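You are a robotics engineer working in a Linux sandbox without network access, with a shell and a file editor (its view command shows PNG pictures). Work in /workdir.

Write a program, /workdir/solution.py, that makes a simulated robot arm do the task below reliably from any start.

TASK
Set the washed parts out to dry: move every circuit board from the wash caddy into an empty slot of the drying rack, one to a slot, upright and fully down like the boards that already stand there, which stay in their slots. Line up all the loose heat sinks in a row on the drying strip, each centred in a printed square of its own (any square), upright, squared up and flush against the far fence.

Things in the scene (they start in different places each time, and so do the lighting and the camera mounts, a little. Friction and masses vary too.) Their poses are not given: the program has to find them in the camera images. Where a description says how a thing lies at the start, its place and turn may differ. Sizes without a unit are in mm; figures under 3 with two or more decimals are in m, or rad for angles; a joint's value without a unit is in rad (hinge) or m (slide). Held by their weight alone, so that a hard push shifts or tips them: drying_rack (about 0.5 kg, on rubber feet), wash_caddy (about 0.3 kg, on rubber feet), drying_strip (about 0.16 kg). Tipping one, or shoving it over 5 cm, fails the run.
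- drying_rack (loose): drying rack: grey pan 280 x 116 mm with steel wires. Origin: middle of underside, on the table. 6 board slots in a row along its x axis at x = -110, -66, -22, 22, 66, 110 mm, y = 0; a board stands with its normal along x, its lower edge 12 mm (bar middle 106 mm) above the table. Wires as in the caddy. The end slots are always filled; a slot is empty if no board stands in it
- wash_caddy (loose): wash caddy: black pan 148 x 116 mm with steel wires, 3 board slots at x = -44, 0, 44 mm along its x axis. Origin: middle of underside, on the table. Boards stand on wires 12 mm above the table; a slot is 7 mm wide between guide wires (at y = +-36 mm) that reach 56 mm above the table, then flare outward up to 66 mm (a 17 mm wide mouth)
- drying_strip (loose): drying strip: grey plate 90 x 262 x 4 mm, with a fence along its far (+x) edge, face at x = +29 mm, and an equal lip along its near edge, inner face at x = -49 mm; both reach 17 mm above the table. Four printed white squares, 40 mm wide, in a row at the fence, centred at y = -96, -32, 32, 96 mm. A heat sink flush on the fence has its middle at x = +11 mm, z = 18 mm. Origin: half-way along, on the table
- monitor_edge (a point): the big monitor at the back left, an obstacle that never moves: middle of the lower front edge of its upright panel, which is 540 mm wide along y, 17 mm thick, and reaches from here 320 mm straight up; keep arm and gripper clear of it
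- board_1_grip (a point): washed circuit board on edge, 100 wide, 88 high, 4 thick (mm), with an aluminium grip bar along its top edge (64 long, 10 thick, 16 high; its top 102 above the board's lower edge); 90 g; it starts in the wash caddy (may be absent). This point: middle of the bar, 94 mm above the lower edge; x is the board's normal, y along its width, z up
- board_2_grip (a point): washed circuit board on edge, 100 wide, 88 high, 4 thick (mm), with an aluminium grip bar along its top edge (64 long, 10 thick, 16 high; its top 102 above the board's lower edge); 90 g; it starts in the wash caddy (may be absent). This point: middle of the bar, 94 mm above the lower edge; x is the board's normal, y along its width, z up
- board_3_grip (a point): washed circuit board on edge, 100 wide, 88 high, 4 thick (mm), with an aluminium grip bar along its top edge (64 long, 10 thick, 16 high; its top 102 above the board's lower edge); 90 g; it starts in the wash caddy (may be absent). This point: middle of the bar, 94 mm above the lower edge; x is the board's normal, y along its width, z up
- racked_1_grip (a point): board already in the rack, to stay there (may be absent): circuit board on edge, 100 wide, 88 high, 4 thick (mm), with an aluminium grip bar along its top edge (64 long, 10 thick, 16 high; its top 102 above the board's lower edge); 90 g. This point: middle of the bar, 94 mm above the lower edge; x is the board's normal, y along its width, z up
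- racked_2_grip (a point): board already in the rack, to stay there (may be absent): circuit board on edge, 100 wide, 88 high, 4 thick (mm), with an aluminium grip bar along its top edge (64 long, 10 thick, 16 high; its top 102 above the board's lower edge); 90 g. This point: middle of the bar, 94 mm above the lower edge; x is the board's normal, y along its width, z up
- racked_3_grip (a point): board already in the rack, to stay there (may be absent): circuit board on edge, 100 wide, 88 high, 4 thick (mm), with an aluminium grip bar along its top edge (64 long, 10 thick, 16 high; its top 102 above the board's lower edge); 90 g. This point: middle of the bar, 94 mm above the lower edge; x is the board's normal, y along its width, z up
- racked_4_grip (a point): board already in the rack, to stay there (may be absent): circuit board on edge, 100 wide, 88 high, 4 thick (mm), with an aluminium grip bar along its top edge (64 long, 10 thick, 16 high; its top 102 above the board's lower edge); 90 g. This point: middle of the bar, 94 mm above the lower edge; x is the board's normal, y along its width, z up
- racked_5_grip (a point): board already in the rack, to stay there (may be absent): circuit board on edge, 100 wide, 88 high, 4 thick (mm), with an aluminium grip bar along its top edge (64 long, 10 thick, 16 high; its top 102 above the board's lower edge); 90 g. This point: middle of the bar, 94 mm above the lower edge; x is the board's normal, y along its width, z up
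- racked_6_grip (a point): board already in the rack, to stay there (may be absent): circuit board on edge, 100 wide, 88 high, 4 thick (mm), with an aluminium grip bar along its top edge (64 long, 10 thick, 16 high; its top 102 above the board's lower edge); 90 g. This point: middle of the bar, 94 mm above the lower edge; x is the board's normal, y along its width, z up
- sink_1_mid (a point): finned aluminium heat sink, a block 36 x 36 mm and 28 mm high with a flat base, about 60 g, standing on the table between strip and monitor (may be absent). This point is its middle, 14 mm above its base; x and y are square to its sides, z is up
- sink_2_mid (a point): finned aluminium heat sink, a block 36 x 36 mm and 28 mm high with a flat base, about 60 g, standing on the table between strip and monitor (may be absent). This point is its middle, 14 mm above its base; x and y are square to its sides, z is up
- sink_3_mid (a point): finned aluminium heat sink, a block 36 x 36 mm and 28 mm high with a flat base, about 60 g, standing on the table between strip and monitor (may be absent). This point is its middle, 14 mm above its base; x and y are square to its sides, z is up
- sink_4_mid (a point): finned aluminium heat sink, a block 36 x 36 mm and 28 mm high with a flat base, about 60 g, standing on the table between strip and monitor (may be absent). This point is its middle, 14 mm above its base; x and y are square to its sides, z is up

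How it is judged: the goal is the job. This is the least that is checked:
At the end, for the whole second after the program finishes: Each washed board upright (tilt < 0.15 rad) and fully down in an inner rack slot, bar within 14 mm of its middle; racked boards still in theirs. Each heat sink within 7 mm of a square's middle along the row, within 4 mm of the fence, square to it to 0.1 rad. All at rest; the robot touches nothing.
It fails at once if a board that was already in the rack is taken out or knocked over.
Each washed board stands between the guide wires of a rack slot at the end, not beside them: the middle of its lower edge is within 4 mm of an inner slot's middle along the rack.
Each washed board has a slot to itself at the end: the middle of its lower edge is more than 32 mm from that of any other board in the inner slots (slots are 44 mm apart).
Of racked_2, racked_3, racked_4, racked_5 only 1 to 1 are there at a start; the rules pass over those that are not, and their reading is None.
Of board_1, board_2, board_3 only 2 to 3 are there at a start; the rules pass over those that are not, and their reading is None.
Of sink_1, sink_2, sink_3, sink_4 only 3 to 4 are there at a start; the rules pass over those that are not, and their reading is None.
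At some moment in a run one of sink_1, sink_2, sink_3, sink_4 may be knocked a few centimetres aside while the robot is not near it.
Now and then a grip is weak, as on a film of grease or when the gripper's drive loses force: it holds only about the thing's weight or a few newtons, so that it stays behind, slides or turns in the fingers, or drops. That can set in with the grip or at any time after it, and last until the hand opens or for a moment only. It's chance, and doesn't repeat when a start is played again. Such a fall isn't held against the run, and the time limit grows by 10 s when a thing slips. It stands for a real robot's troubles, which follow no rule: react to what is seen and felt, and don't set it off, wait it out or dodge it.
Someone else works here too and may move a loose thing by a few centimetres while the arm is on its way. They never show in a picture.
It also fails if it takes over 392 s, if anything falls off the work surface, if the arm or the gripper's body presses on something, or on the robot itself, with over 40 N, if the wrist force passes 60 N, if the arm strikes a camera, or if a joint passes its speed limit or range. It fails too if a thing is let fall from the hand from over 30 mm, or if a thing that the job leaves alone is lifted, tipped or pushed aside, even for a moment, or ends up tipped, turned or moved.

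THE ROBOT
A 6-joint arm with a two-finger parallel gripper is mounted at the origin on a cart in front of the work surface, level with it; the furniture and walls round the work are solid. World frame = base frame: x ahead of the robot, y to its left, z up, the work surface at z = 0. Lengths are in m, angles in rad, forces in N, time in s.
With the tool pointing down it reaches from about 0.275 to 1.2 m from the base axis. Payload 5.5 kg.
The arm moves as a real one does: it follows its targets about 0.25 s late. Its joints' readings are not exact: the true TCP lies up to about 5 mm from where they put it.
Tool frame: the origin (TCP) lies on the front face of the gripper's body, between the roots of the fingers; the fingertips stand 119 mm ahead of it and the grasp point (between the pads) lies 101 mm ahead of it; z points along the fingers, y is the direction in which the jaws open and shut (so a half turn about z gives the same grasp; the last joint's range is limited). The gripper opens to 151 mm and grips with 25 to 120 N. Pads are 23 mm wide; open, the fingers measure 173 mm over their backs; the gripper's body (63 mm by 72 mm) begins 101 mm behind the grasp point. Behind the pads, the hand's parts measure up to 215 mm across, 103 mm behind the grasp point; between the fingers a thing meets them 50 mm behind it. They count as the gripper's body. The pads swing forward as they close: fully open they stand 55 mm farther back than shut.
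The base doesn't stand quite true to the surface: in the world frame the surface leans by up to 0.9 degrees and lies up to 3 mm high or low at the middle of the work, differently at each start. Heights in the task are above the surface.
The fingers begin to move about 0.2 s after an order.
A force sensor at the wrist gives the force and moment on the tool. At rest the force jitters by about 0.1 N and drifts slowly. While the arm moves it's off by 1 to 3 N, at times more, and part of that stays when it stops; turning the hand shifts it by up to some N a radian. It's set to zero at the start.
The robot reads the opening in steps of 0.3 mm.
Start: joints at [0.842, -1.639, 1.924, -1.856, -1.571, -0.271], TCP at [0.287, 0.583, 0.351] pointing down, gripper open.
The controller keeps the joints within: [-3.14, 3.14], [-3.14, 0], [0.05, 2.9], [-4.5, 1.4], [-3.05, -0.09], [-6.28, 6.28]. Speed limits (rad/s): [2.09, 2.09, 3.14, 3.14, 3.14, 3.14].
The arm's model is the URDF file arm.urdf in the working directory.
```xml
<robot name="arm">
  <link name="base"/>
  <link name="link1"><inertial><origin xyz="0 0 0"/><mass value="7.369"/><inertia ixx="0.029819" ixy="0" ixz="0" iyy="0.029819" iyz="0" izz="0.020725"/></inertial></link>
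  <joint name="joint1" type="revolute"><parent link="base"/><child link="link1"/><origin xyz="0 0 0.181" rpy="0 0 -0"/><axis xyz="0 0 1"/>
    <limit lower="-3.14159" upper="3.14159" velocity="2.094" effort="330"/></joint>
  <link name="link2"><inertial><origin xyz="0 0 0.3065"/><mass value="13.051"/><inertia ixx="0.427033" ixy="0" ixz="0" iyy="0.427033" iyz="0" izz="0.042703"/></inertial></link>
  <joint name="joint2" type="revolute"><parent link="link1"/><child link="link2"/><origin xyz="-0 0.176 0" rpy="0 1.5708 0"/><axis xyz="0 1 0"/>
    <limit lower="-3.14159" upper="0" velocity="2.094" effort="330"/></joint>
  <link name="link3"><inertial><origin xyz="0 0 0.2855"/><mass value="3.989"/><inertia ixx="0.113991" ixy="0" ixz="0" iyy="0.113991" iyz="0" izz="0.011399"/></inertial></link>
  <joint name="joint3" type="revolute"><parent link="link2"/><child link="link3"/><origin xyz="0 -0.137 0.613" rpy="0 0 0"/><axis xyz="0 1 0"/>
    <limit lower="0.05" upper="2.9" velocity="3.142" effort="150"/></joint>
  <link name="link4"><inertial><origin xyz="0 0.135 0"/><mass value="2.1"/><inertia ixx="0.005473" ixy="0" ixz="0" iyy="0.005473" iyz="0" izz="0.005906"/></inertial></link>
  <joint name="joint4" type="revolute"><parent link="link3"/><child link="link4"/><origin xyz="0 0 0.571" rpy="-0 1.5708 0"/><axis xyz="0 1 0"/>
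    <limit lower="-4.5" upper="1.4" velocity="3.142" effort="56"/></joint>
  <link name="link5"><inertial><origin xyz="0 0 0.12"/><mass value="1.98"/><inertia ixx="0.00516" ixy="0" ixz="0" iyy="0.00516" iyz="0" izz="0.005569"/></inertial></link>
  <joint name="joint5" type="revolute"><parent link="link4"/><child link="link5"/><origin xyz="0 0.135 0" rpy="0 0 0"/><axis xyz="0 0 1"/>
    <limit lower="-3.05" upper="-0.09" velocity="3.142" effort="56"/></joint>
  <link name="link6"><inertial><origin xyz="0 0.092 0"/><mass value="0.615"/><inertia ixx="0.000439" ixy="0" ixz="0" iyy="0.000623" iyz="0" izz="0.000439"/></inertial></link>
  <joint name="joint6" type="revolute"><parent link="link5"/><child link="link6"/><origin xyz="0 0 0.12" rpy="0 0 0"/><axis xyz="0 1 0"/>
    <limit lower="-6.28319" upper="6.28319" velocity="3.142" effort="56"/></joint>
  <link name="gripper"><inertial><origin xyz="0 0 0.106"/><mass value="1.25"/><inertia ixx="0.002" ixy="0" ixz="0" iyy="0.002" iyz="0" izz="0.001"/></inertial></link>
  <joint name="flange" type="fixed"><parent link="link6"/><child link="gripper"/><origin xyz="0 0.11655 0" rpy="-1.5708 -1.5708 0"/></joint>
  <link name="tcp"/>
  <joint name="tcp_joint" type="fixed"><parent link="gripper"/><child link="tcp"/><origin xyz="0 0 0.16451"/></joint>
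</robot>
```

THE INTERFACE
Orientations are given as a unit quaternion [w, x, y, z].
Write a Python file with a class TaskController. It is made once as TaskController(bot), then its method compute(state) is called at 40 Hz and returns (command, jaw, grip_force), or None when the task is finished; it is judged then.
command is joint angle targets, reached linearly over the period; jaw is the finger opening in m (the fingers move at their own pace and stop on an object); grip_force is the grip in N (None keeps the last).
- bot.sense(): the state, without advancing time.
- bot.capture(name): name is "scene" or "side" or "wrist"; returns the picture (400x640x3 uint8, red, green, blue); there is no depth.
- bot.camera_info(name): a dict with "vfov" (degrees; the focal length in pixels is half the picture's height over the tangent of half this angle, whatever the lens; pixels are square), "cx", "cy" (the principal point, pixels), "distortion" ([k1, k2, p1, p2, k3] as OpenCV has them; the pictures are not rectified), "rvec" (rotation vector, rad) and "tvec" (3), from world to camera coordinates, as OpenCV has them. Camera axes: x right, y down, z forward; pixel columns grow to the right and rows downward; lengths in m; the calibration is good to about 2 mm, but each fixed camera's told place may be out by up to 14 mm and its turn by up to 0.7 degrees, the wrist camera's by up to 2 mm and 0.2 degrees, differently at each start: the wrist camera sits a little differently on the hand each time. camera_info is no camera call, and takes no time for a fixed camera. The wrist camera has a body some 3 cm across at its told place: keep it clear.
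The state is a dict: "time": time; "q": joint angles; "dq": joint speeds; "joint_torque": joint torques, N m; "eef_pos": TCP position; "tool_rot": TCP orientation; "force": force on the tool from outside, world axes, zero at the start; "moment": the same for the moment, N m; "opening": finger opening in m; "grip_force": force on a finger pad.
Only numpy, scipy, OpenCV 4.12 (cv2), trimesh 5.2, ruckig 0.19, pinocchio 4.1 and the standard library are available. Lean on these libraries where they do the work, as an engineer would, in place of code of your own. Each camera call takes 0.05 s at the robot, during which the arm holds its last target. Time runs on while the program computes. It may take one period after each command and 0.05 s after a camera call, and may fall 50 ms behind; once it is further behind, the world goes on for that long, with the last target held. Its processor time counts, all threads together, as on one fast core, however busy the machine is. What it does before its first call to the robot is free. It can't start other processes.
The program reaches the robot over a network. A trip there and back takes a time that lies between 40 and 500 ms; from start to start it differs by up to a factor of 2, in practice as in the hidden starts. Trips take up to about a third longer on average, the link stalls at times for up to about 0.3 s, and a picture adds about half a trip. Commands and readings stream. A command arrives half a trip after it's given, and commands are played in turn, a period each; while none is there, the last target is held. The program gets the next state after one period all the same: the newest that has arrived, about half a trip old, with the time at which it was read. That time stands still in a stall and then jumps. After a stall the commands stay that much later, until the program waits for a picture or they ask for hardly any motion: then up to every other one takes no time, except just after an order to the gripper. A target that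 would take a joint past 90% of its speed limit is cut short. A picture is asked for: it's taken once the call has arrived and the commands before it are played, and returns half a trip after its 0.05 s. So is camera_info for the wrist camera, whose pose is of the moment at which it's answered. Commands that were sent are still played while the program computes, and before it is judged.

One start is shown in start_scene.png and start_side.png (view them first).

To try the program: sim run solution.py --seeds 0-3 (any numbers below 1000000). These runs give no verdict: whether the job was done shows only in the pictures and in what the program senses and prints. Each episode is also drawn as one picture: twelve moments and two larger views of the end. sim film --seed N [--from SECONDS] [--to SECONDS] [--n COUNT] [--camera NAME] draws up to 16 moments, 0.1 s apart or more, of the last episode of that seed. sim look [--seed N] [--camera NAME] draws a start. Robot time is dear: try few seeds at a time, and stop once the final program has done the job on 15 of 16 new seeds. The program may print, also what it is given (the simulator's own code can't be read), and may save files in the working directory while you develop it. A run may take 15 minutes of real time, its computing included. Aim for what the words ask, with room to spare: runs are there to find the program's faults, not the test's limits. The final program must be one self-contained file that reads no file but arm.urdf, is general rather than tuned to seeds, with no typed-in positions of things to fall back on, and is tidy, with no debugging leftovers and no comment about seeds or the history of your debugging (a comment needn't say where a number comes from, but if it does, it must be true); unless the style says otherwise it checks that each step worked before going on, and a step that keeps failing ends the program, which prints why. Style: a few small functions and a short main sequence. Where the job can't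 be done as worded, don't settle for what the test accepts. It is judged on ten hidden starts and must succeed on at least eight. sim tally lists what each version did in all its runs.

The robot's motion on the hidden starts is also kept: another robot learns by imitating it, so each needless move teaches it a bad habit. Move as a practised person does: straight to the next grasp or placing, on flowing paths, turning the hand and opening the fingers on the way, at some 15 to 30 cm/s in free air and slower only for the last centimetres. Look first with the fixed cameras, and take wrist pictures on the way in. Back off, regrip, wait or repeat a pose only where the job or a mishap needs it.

View /workdir/start_scene.png

View /workdir/start_side.png

```bash
cd /workdir; ls -la; sim --help; sim run --help; sim look --help; sim film --help; nproc; python -V
```

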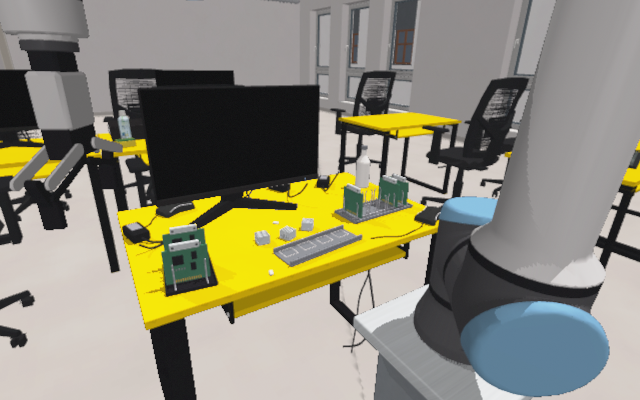

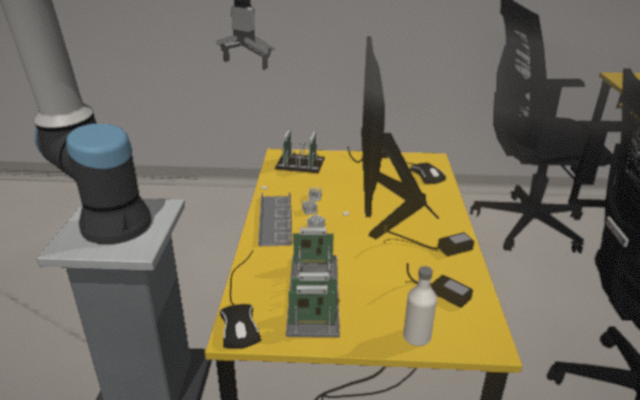

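```text
total 664
drwxr-xr-x  3 agent agent   4096 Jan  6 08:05 .
drwxr-xr-x 23 root  root    4096 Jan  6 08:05 ..
-rw-r--r--  1 agent agent   2863 Jan  1  1970 arm.urdf
drwxr-xr-x  2 agent agent   4096 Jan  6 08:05 pics
-rw-r--r--  1 agent agent 287376 Jan  1  1970 start_scene.png
-rw-r--r--  1 agent agent 370808 Jan  1  1970 start_side.png
usage: sim [-h] {run,look,film,tally} ...

positional arguments:
  {run,look,film,tally}

options:
  -h, --help            show this help message and exit
usage: sim run [-h] [--seeds SEEDS] [--film] program

positional arguments:
  program

options:
  -h, --help     show this help message and exit
  --seeds SEEDS
  --film
usage: sim look [-h] [--seed SEED] [--camera CAMERA]

options:
  -h, --help       show this help message and exit
  --seed SEED
  --camera CAMERA
usage: sim film [-h] [--seed SEED] [--from START] [--to STOP] [--n N]
                [--camera CAMERA]

options:
  -h, --help       show this help message and exit
  --seed SEED
  --from START
  --to STOP
  --n N
  --camera CAMERA
4
Python 3.13.15
```

```bash
cd /workdir; for s in 0 1 2; do sim look --seed $s; done; sim look --seed 0 --camera wrist; ls -la pics .; sim tally
```

```text
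picture: /workdir/pics/look_1.png
picture: /workdir/pics/look_2.png
picture: /workdir/pics/look_3.png
picture: /workdir/pics/look_4.png
.:
total 664
drwxr-xr-x  3 agent agent   4096 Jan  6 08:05 .
drwxr-xr-x 23 root  root    4096 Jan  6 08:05 ..
-rw-r--r--  1 agent agent   2863 Jan  1  1970 arm.urdf
drwxr-xr-x  2 agent agent   4096 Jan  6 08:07 pics
-rw-r--r--  1 agent agent 287376 Jan  1  1970 start_scene.png
-rw-r--r--  1 agent agent 370808 Jan  1  1970 start_side.png

pics:
total 1248
drwxr-xr-x 2 agent agent   4096 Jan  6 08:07 .
drwxr-xr-x 3 agent agent   4096 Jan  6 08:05 ..
-rw-r--r-- 1 agent agent 269691 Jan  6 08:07 look_1.png
-rw-r--r-- 1 agent agent 287890 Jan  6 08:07 look_2.png
-rw-r--r-- 1 agent agent 287370 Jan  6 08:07 look_3.png
-rw-r--r-- 1 agent agent 416432 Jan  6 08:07 look_4.png
no runs yet
```

View /workdir/pics/look_1.png

View /workdir/pics/look_2.png

View /workdir/pics/look_4.png

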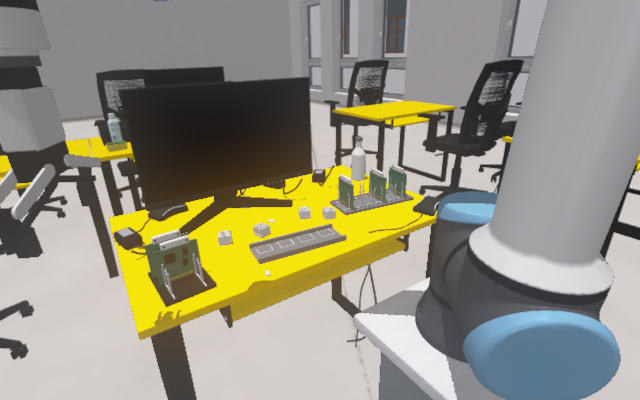

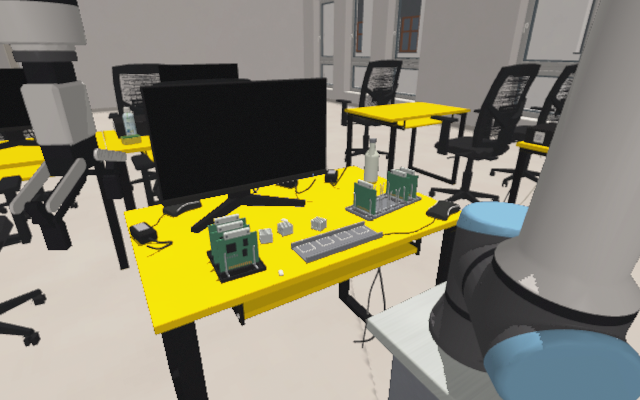

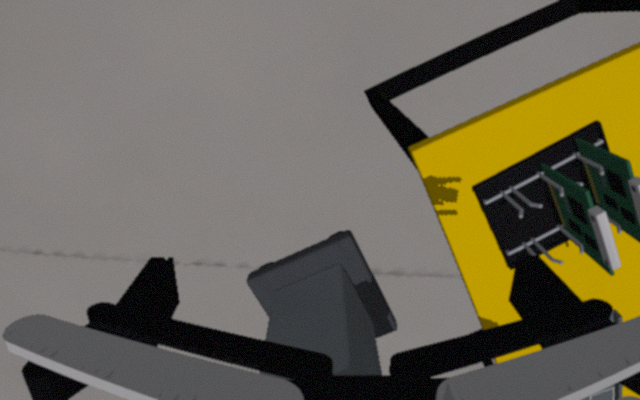

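```bash
cd /workdir; mkdir -p dev data; cat > dev/probe0.py <<'E'
import numpy as np, pickle, time, os
class TaskController:
    def __init__(s,bot):
        s.bot=bot
    def compute(s,st):
        b=s.bot
        d={'st':st}
        for n in ['scene','side','wrist']:
            t0=b.sense()['time']
            d[n]=b.capture(n); t1=b.sense()['time']; d[n+'_i']=b.camera_info(n); t2=b.sense()['time']
            print(n,t0,t1,t2,d[n+'_i'])
        print(st)
        k=len([f for f in os.listdir('data') if f.startswith('p0_')])
        pickle.dump(d,open('data/p0_%s.pkl'%('%08d'%(int(d['scene'].sum())%10**8)),'wb'))
        print(int(d['scene'].sum())%10**8)
        return None
E
time sim run dev/probe0.py --seeds 0-3; ls data
```

```text
seed 0: ran (2.59 s)
  peaks (forces smoothed over 0.04 s; joint_speed as a share of its limit): {'wrist_N': 0.06, 'joint_speed': 0.0}
  printed:
    scene 0.0 0.2667 0.2667 {'vfov': 59.30034959810676, 'cx': 317.20676429175165, 'cy': 198.8241069801023, 'distortion': array([-0.00013829,  0.        ,  0.        ,  0.        ,  0.        ]), 'rvec': array([ 1.03633475, -1.99998164,  1.28480096]), 'tvec': array([0.28025657, 0.24950431, 0.69469078])}
    side 0.2667 0.625 0.625 {'vfov': 40.4681149808225, 'cx': 317.66998822487466, 'cy': 204.10539428706056, 'distortion': array([0.03366734, 0.        , 0.        , 0.        , 0.        ]), 'rvec': array([ 2.08511421,  0.02936428, -0.05273327]), 'tvec': array([-0.53207504,  0.08381983,  1.54916947])}
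    wrist 0.625 0.975 1.1833 {'vfov': 49.096740144312555, 'cx': 318.89501057482875, 'cy': 206.43322317796142, 'distortion': array([-0.12187486,  0.        ,  0.        ,  0.        ,  0.        ]), 'rvec': array([-2.70991922,  0.63173256,  0.11808522]), 'tvec': array([0.01277328, 0.53594108, 0.69188447])}
    {'time': 0.0, 'q': array([ 0.84199669, -1.63870175,  1.92420641, -1.85629882, -1.57079815,
           -0.27100866]), 'dq': array([ 0.00060443, -0.00031019, -0.0012719 , -0.00082359, -0.00158793,
           -0.00020304]), 'joint_torque': array([-2.46289837e-02, -4.12509752e+01, -4.70471341e+01, -4.52338604e+00,
           -6.20653430e-03,  1.03662718e-02]), 'eef_pos': array([0.28729483, 0.58307632, 0.35070754]), 'tool_rot': array([ 1.18139063e-06,  8.49107658e-01,  5.28219827e-01, -7.83469648e-07]), 'force': array([0., 0., 0.]), 'moment': array([-4.95534687e-05, -6.97233136e-04,  4.21763575e-04]), 'grip_force': 0.0, 'opening': 0.15085099999999999}
    7801222
seed 1: ran (2.74 s)
  peaks (forces smoothed over 0.04 s; joint_speed as a share of its limit): {'wrist_N': 0.03, 'joint_speed': 0.0}
  printed:
    scene 0.0 0.275 0.275 {'vfov': 59.30034959810676, 'cx': 317.20676429175165, 'cy': 198.8241069801023, 'distortion': array([-0.00013829,  0.        ,  0.        ,  0.        ,  0.        ]), 'rvec': array([ 1.09963438, -1.97142376,  1.28987494]), 'tvec': array([0.31910075, 0.26243336, 0.67990896])}
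    side 0.275 0.6917 0.6917 {'vfov': 40.4681149808225, 'cx': 317.66998822487466, 'cy': 204.10539428706056, 'distortion': array([0.03366734, 0.        , 0.        , 0.        , 0.        ]), 'rvec': array([ 2.12663377,  0.04610477, -0.06123917]), 'tvec': array([-0.54090922,  0.04793843,  1.56654134])}
    wrist 0.6917 1.075 1.3333 {'vfov': 49.096740144312555, 'cx': 318.89501057482875, 'cy': 206.43322317796142, 'distortion': array([-0.12187486,  0.        ,  0.        ,  0.        ,  0.        ]), 'rvec': array([-2.70991937,  0.63173259,  0.11808539]), 'tvec': array([0.01277585, 0.53594096, 0.69188624])}
    {'time': 0.0, 'q': array([ 0.84200066, -1.63869797,  1.92420065, -1.85630272, -1.57079718,
           -0.27099797]), 'dq': array([-8.92678474e-05,  2.97261733e-04, -4.08867099e-04, -8.13604760e-04,
            2.29962567e-03,  8.29342781e-04]), 'joint_torque': array([-6.49130971e-01, -4.00417514e+01, -4.72701867e+01, -4.56619889e+00,
            1.28620258e-02,  2.40392693e-02]), 'eef_pos': array([0.28729517, 0.58308084, 0.3507095 ]), 'tool_rot': array([-1.16292943e-07,  8.49109434e-01,  5.28216972e-01,  1.90486663e-06]), 'force': array([0., 0., 0.]), 'moment': array([0.00808133, 0.00538724, 0.00304513]), 'grip_force': 0.0, 'opening': 0.15085099999999999}
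    97728151
seed 2: ran (2.83 s)
  peaks (forces smoothed over 0.04 s; joint_speed as a share of its limit): {'wrist_N': 0.04, 'joint_speed': 0.0}
  printed:
    scene 0.0 0.3 0.3 {'vfov': 59.30034959810676, 'cx': 317.20676429175165, 'cy': 198.8241069801023, 'distortion': array([-0.00013829,  0.        ,  0.        ,  0.        ,  0.        ]), 'rvec': array([ 1.07963416, -1.98189407,  1.28468176]), 'tvec': array([0.28374742, 0.24794626, 0.69853197])}
    side 0.3 0.7167 0.7167 {'vfov': 40.4681149808225, 'cx': 317.66998822487466, 'cy': 204.10539428706056, 'distortion': array([0.03366734, 0.        , 0.        , 0.        , 0.        ]), 'rvec': array([ 2.0787286 ,  0.04595906, -0.03596655]), 'tvec': array([-0.56406164,  0.0965575 ,  1.55241725])}
    wrist 0.7167 1.1583 1.4 {'vfov': 49.096740144312555, 'cx': 318.89501057482875, 'cy': 206.43322317796142, 'distortion': array([-0.12187486,  0.        ,  0.        ,  0.        ,  0.        ]), 'rvec': array([-2.70991931,  0.63173288,  0.11808526]), 'tvec': array([0.01277914, 0.53593739, 0.69188722])}
    {'time': 0.0, 'q': array([ 0.84200628, -1.63869774,  1.92420324, -1.85629921, -1.57080142,
           -0.27099474]), 'dq': array([-2.80001297e-04, -4.47287568e-04,  9.99205915e-04,  3.23157900e-05,
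            7.56517185e-04, -9.02464582e-04]), 'joint_torque': array([ 1.29453777e-01, -4.15938698e+01, -4.69933813e+01, -4.51268553e+00,
           -1.37636715e-03, -1.85778935e-02]), 'eef_pos': array([0.28729139, 0.5830801 , 0.3507072 ]), 'tool_rot': array([ 2.81393651e-06,  8.49108800e-01,  5.28217991e-01, -5.38785447e-07]), 'force': array([0., 0., 0.]), 'moment': array([-0.00012406,  0.00117404,  0.00088534]), 'grip_force': 0.0, 'opening': 0.15085099999999999}
    12199923
seed 3: ran (2.74 s)
  peaks (forces smoothed over 0.04 s; joint_speed as a share of its limit): {'wrist_N': 0.05, 'joint_speed': 0.0}
  printed:
    scene 0.0 0.275 0.275 {'vfov': 59.30034959810676, 'cx': 317.20676429175165, 'cy': 198.8241069801023, 'distortion': array([-0.00013829,  0.        ,  0.        ,  0.        ,  0.        ]), 'rvec': array([ 1.10781863, -1.94065942,  1.31735325]), 'tvec': array([0.29963549, 0.26580409, 0.68772474])}
    side 0.275 0.6833 0.6833 {'vfov': 40.4681149808225, 'cx': 317.66998822487466, 'cy': 204.10539428706056, 'distortion': array([0.03366734, 0.        , 0.        , 0.        , 0.        ]), 'rvec': array([2.11047652, 0.07812647, 0.01254534]), 'tvec': array([-0.56364284,  0.02988663,  1.53840531])}
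    wrist 0.6833 1.0833 1.3167 {'vfov': 49.096740144312555, 'cx': 318.89501057482875, 'cy': 206.43322317796142, 'distortion': array([-0.12187486,  0.        ,  0.        ,  0.        ,  0.        ]), 'rvec': array([-2.70991919,  0.63173212,  0.11808543]), 'tvec': array([0.01277494, 0.53594033, 0.69188539])}
    {'time': 0.0, 'q': array([ 0.84200227, -1.63869846,  1.92419922, -1.85629946, -1.57079148,
           -0.27100029]), 'dq': array([-6.99280448e-04,  5.45308108e-04, -7.28116694e-05,  8.29502037e-04,
           -1.18591028e-03, -7.26425689e-04]), 'joint_torque': array([ 7.70570245e-01, -4.19298978e+01, -4.69398002e+01, -4.47211416e+00,
            5.23812505e-02, -3.69855699e-03]), 'eef_pos': array([0.28729279, 0.58308209, 0.35071036]), 'tool_rot': array([-2.65728178e-06,  8.49108392e-01,  5.28218646e-01,  4.52912331e-07]), 'force': array([0., 0., 0.]), 'moment': array([-0.00636198,  0.00099646,  0.0048499 ]), 'grip_force': 0.0, 'opening': 0.15085099999999999}
    94538871
4 run
p0_07801222.pkl
p0_12199923.pkl
p0_94538871.pkl
p0_97728151.pkl

real	0m5.853s
user	0m0.021s
sys	0m0.008s
```

```bash
cd /workdir; cat > dev/a.py <<'E'
import pickle,glob,numpy as np,cv2
from scipy.spatial.transform import Rotation as Rot
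np.set_printoptions(precision=4,suppress=True)
for f in sorted(glob.glob('data/p0_*')):
    d=pickle.load(open(f,'rb'))
    for n in ['scene','side','wrist']:
        i=d[n+'_i'];R=cv2.Rodrigues(i['rvec'])[0];c=-R.T@i['tvec'];print(n,c,R[2])
    st=d['st'];Rt=Rot.from_quat(st['tool_rot'],scalar_first=True).as_matrix()
    print(Rt.T@(c-st['eef_pos']));print(Rt.T@R.T)
print(Rt)
ims=[]
for f in sorted(glob.glob('data/p0_*')):
    d=pickle.load(open(f,'rb'))
    ims.append(np.hstack([cv2.resize(d['scene'][140:340,110:470],None,fx=2.5,fy=2.5,interpolation=cv2.INTER_CUBIC),cv2.resize(d['side'][110:360,200:480],None,fx=2,fy=2,interpolation=cv2.INTER_CUBIC)]))
cv2.imwrite('data/v.png',np.vstack(ims)[...,::-1])
E
python dev/a.py
```

View /workdir/data/v.png

```text
scene [-0.3     0.5176  0.5153] [ 0.769  -0.4999 -0.3984]
side [ 0.6089 -1.2825  0.8212] [-0.05    0.8693 -0.4917]
wrist [0.3198 0.6765 0.454 ] [-0.1591 -0.321  -0.9336]
[ 0.0982 -0.0121 -0.1033]
[[-0.0004 -0.9336 -0.3582]
 [ 1.     -0.0001 -0.0008]
 [ 0.0008 -0.3582  0.9336]]
scene [-0.3087  0.5227  0.5113] [ 0.777  -0.485  -0.4013]
side [ 0.6316 -1.2804  0.8362] [-0.045   0.8724 -0.4866]
wrist [0.3198 0.6765 0.454 ] [-0.1591 -0.321  -0.9336]
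[ 0.0982 -0.0121 -0.1033]
[[-0.0004 -0.9336 -0.3582]
 [ 1.     -0.0001 -0.0008]
 [ 0.0008 -0.3582  0.9336]]
scene [-0.3027  0.5393  0.5009] [ 0.7916 -0.482  -0.3757]
side [ 0.5956 -1.2741  0.8409] [-0.0227  0.8568 -0.5151]
wrist [0.3198 0.6765 0.454 ] [-0.1591 -0.321  -0.9336]
[ 0.0982 -0.0121 -0.1033]
[[-0.0004 -0.9336 -0.3582]
 [ 1.     -0.0001 -0.0008]
 [ 0.0007 -0.3582  0.9336]]
scene [-0.2742  0.543   0.5128] [ 0.7806 -0.4805 -0.3998]
side [ 0.6371 -1.2708  0.8533] [-0.0624  0.8472 -0.5276]
wrist [0.3198 0.6765 0.454 ] [-0.1591 -0.321  -0.9336]
[ 0.0982 -0.0121 -0.1033]
[[-0.0004 -0.9336 -0.3582]
 [ 1.     -0.0001 -0.0008]
 [ 0.0008 -0.3582  0.9336]]
[[ 0.442  0.897  0.   ]
 [ 0.897 -0.442  0.   ]
 [ 0.     0.    -1.   ]]
```

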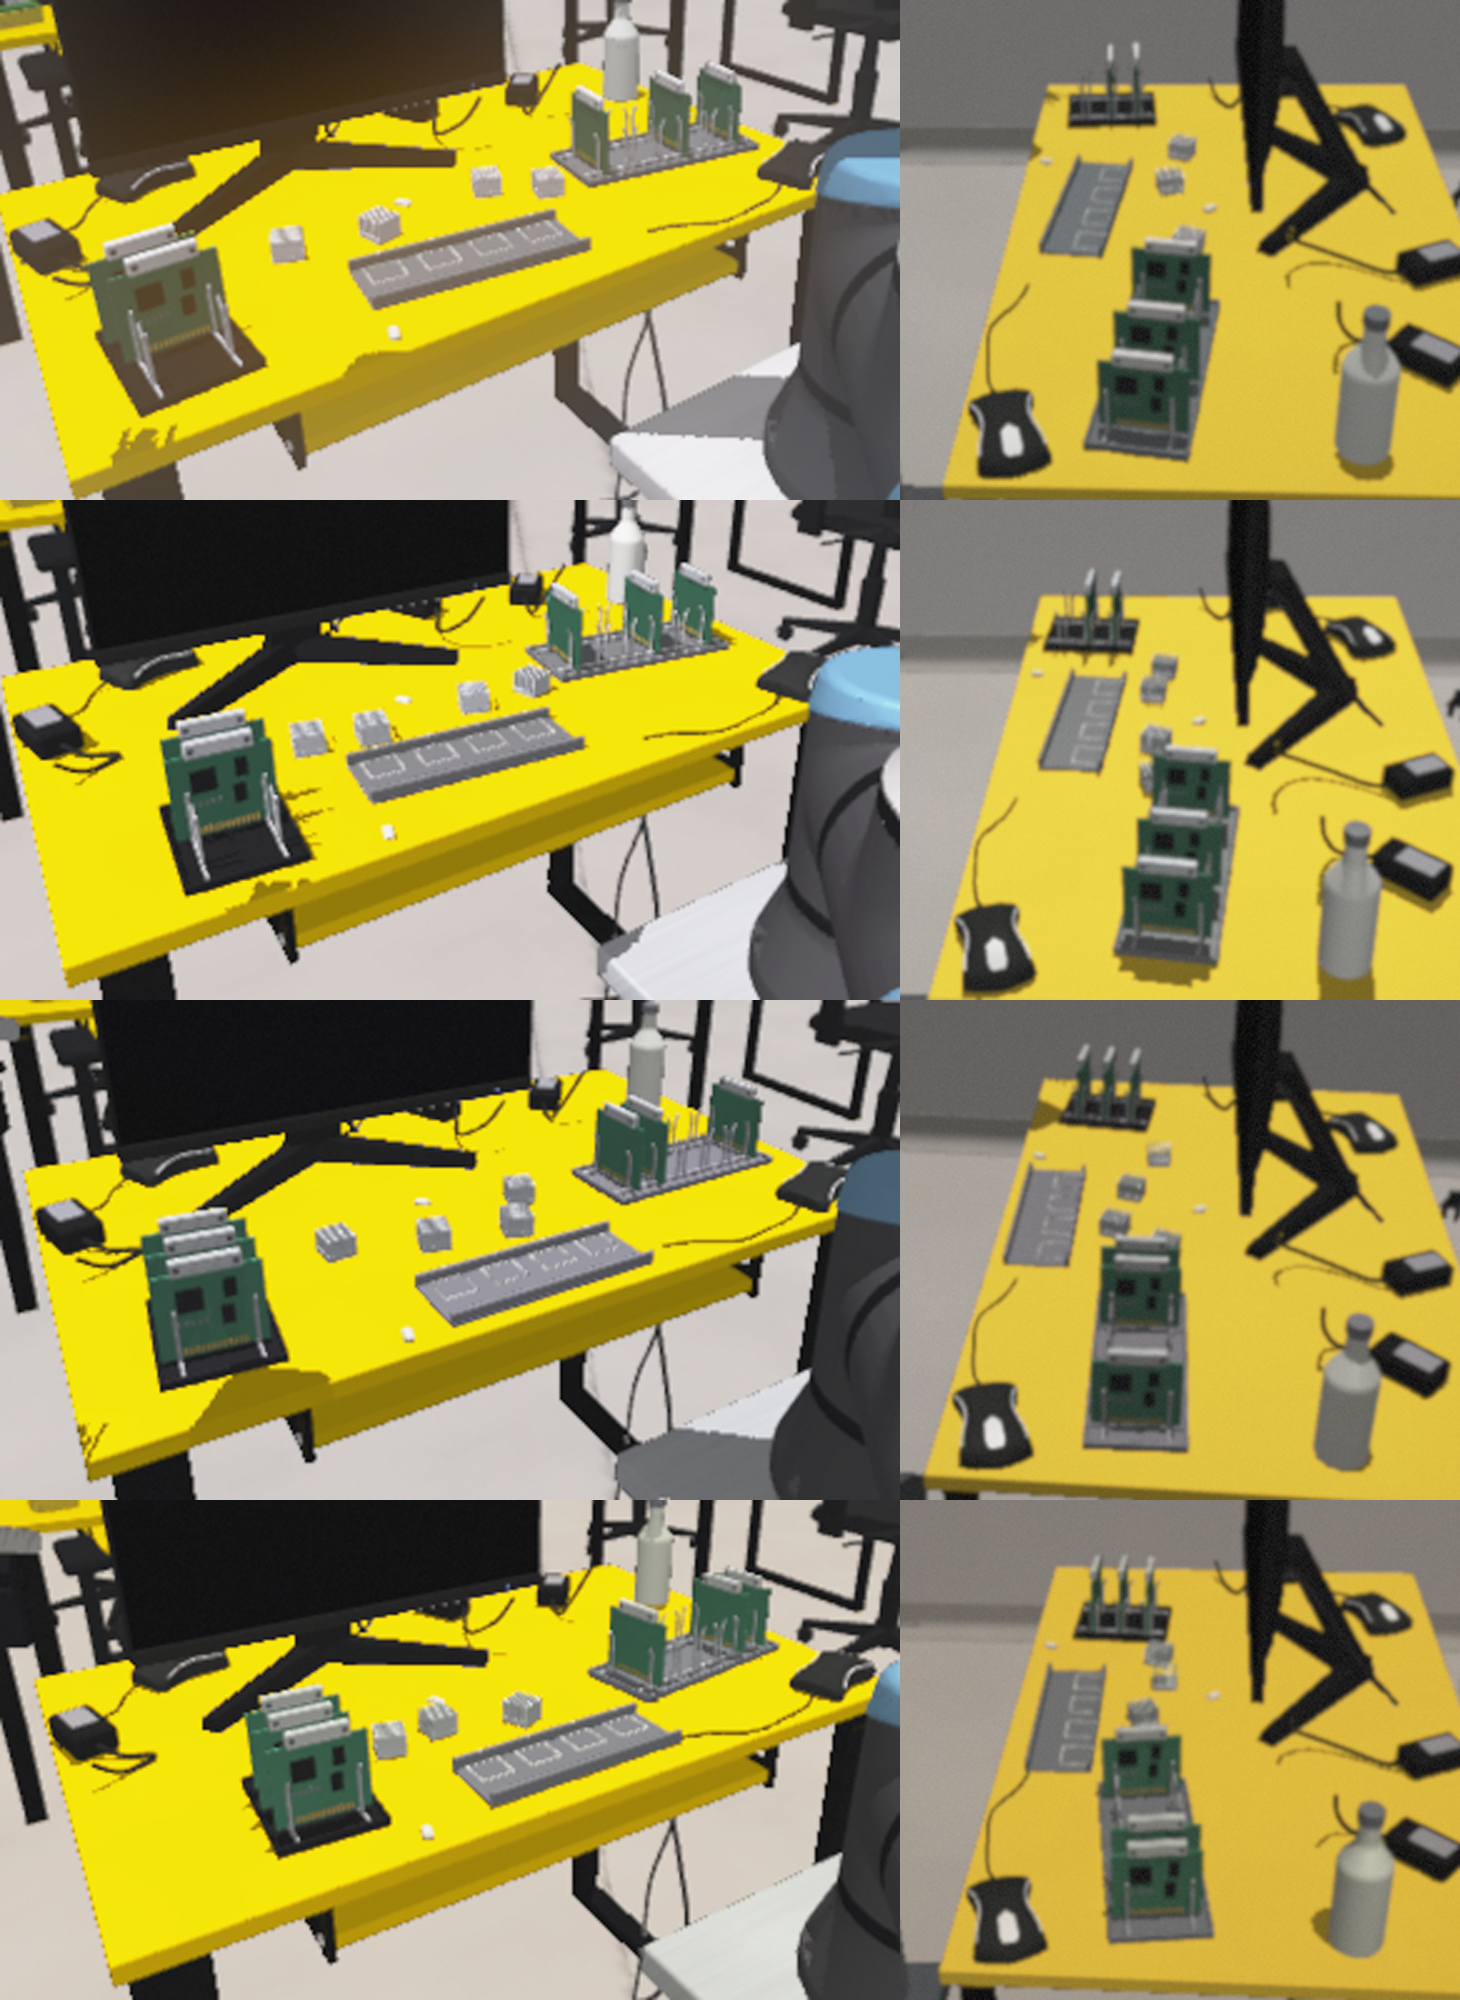

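```bash
cd /workdir; cat > dev/a.py <<'E'
import pickle,glob,numpy as np,cv2
def top(im,i,z=0):
    f=200/np.tan(np.radians(i['vfov'])/2);K=np.array([[f,0,i['cx']],[0,f,i['cy']],[0,0,1]])
    xs=np.arange(1.1,0.3,-0.0015);ys=np.arange(0.7,-0.7,-0.0015)
    X,Y=np.meshgrid(xs,ys,indexing='ij');P=np.stack([X,Y,0*X+z],-1).reshape(-1,3)
    uv=cv2.projectPoints(P,i['rvec'],i['tvec'],K,i['distortion'])[0].reshape(*X.shape,2).astype('f4')
    o=cv2.remap(im,uv,None,cv2.INTER_CUBIC)
    for x in np.arange(.4,1.1,.1):
        r=int((1.1-x)/.0015);cv2.line(o,(0,r),(2000,r),(255,0,0),1);cv2.putText(o,'%.1f'%x,(0,r),0,.5,(0,0,255),1)
    for y in np.arange(-.6,.7,.1):
        c=int((.7-y)/.0015);cv2.line(o,(c,0),(c,2000),(255,0,0),1);cv2.putText(o,'%.1f'%y,(c,15),0,.5,(0,0,255),1)
    return o
ims=[]
for f in ['07801222','97728151','12199923']:
    d=pickle.load(open('data/p0_%s.pkl'%f,'rb'))
    ims.append(np.hstack([top(d[n],d[n+'_i']) for n in ['scene','side']]))
cv2.imwrite('data/v.png',np.vstack(ims)[...,::-1])
E
python dev/a.py
```

View /workdir/data/v.png

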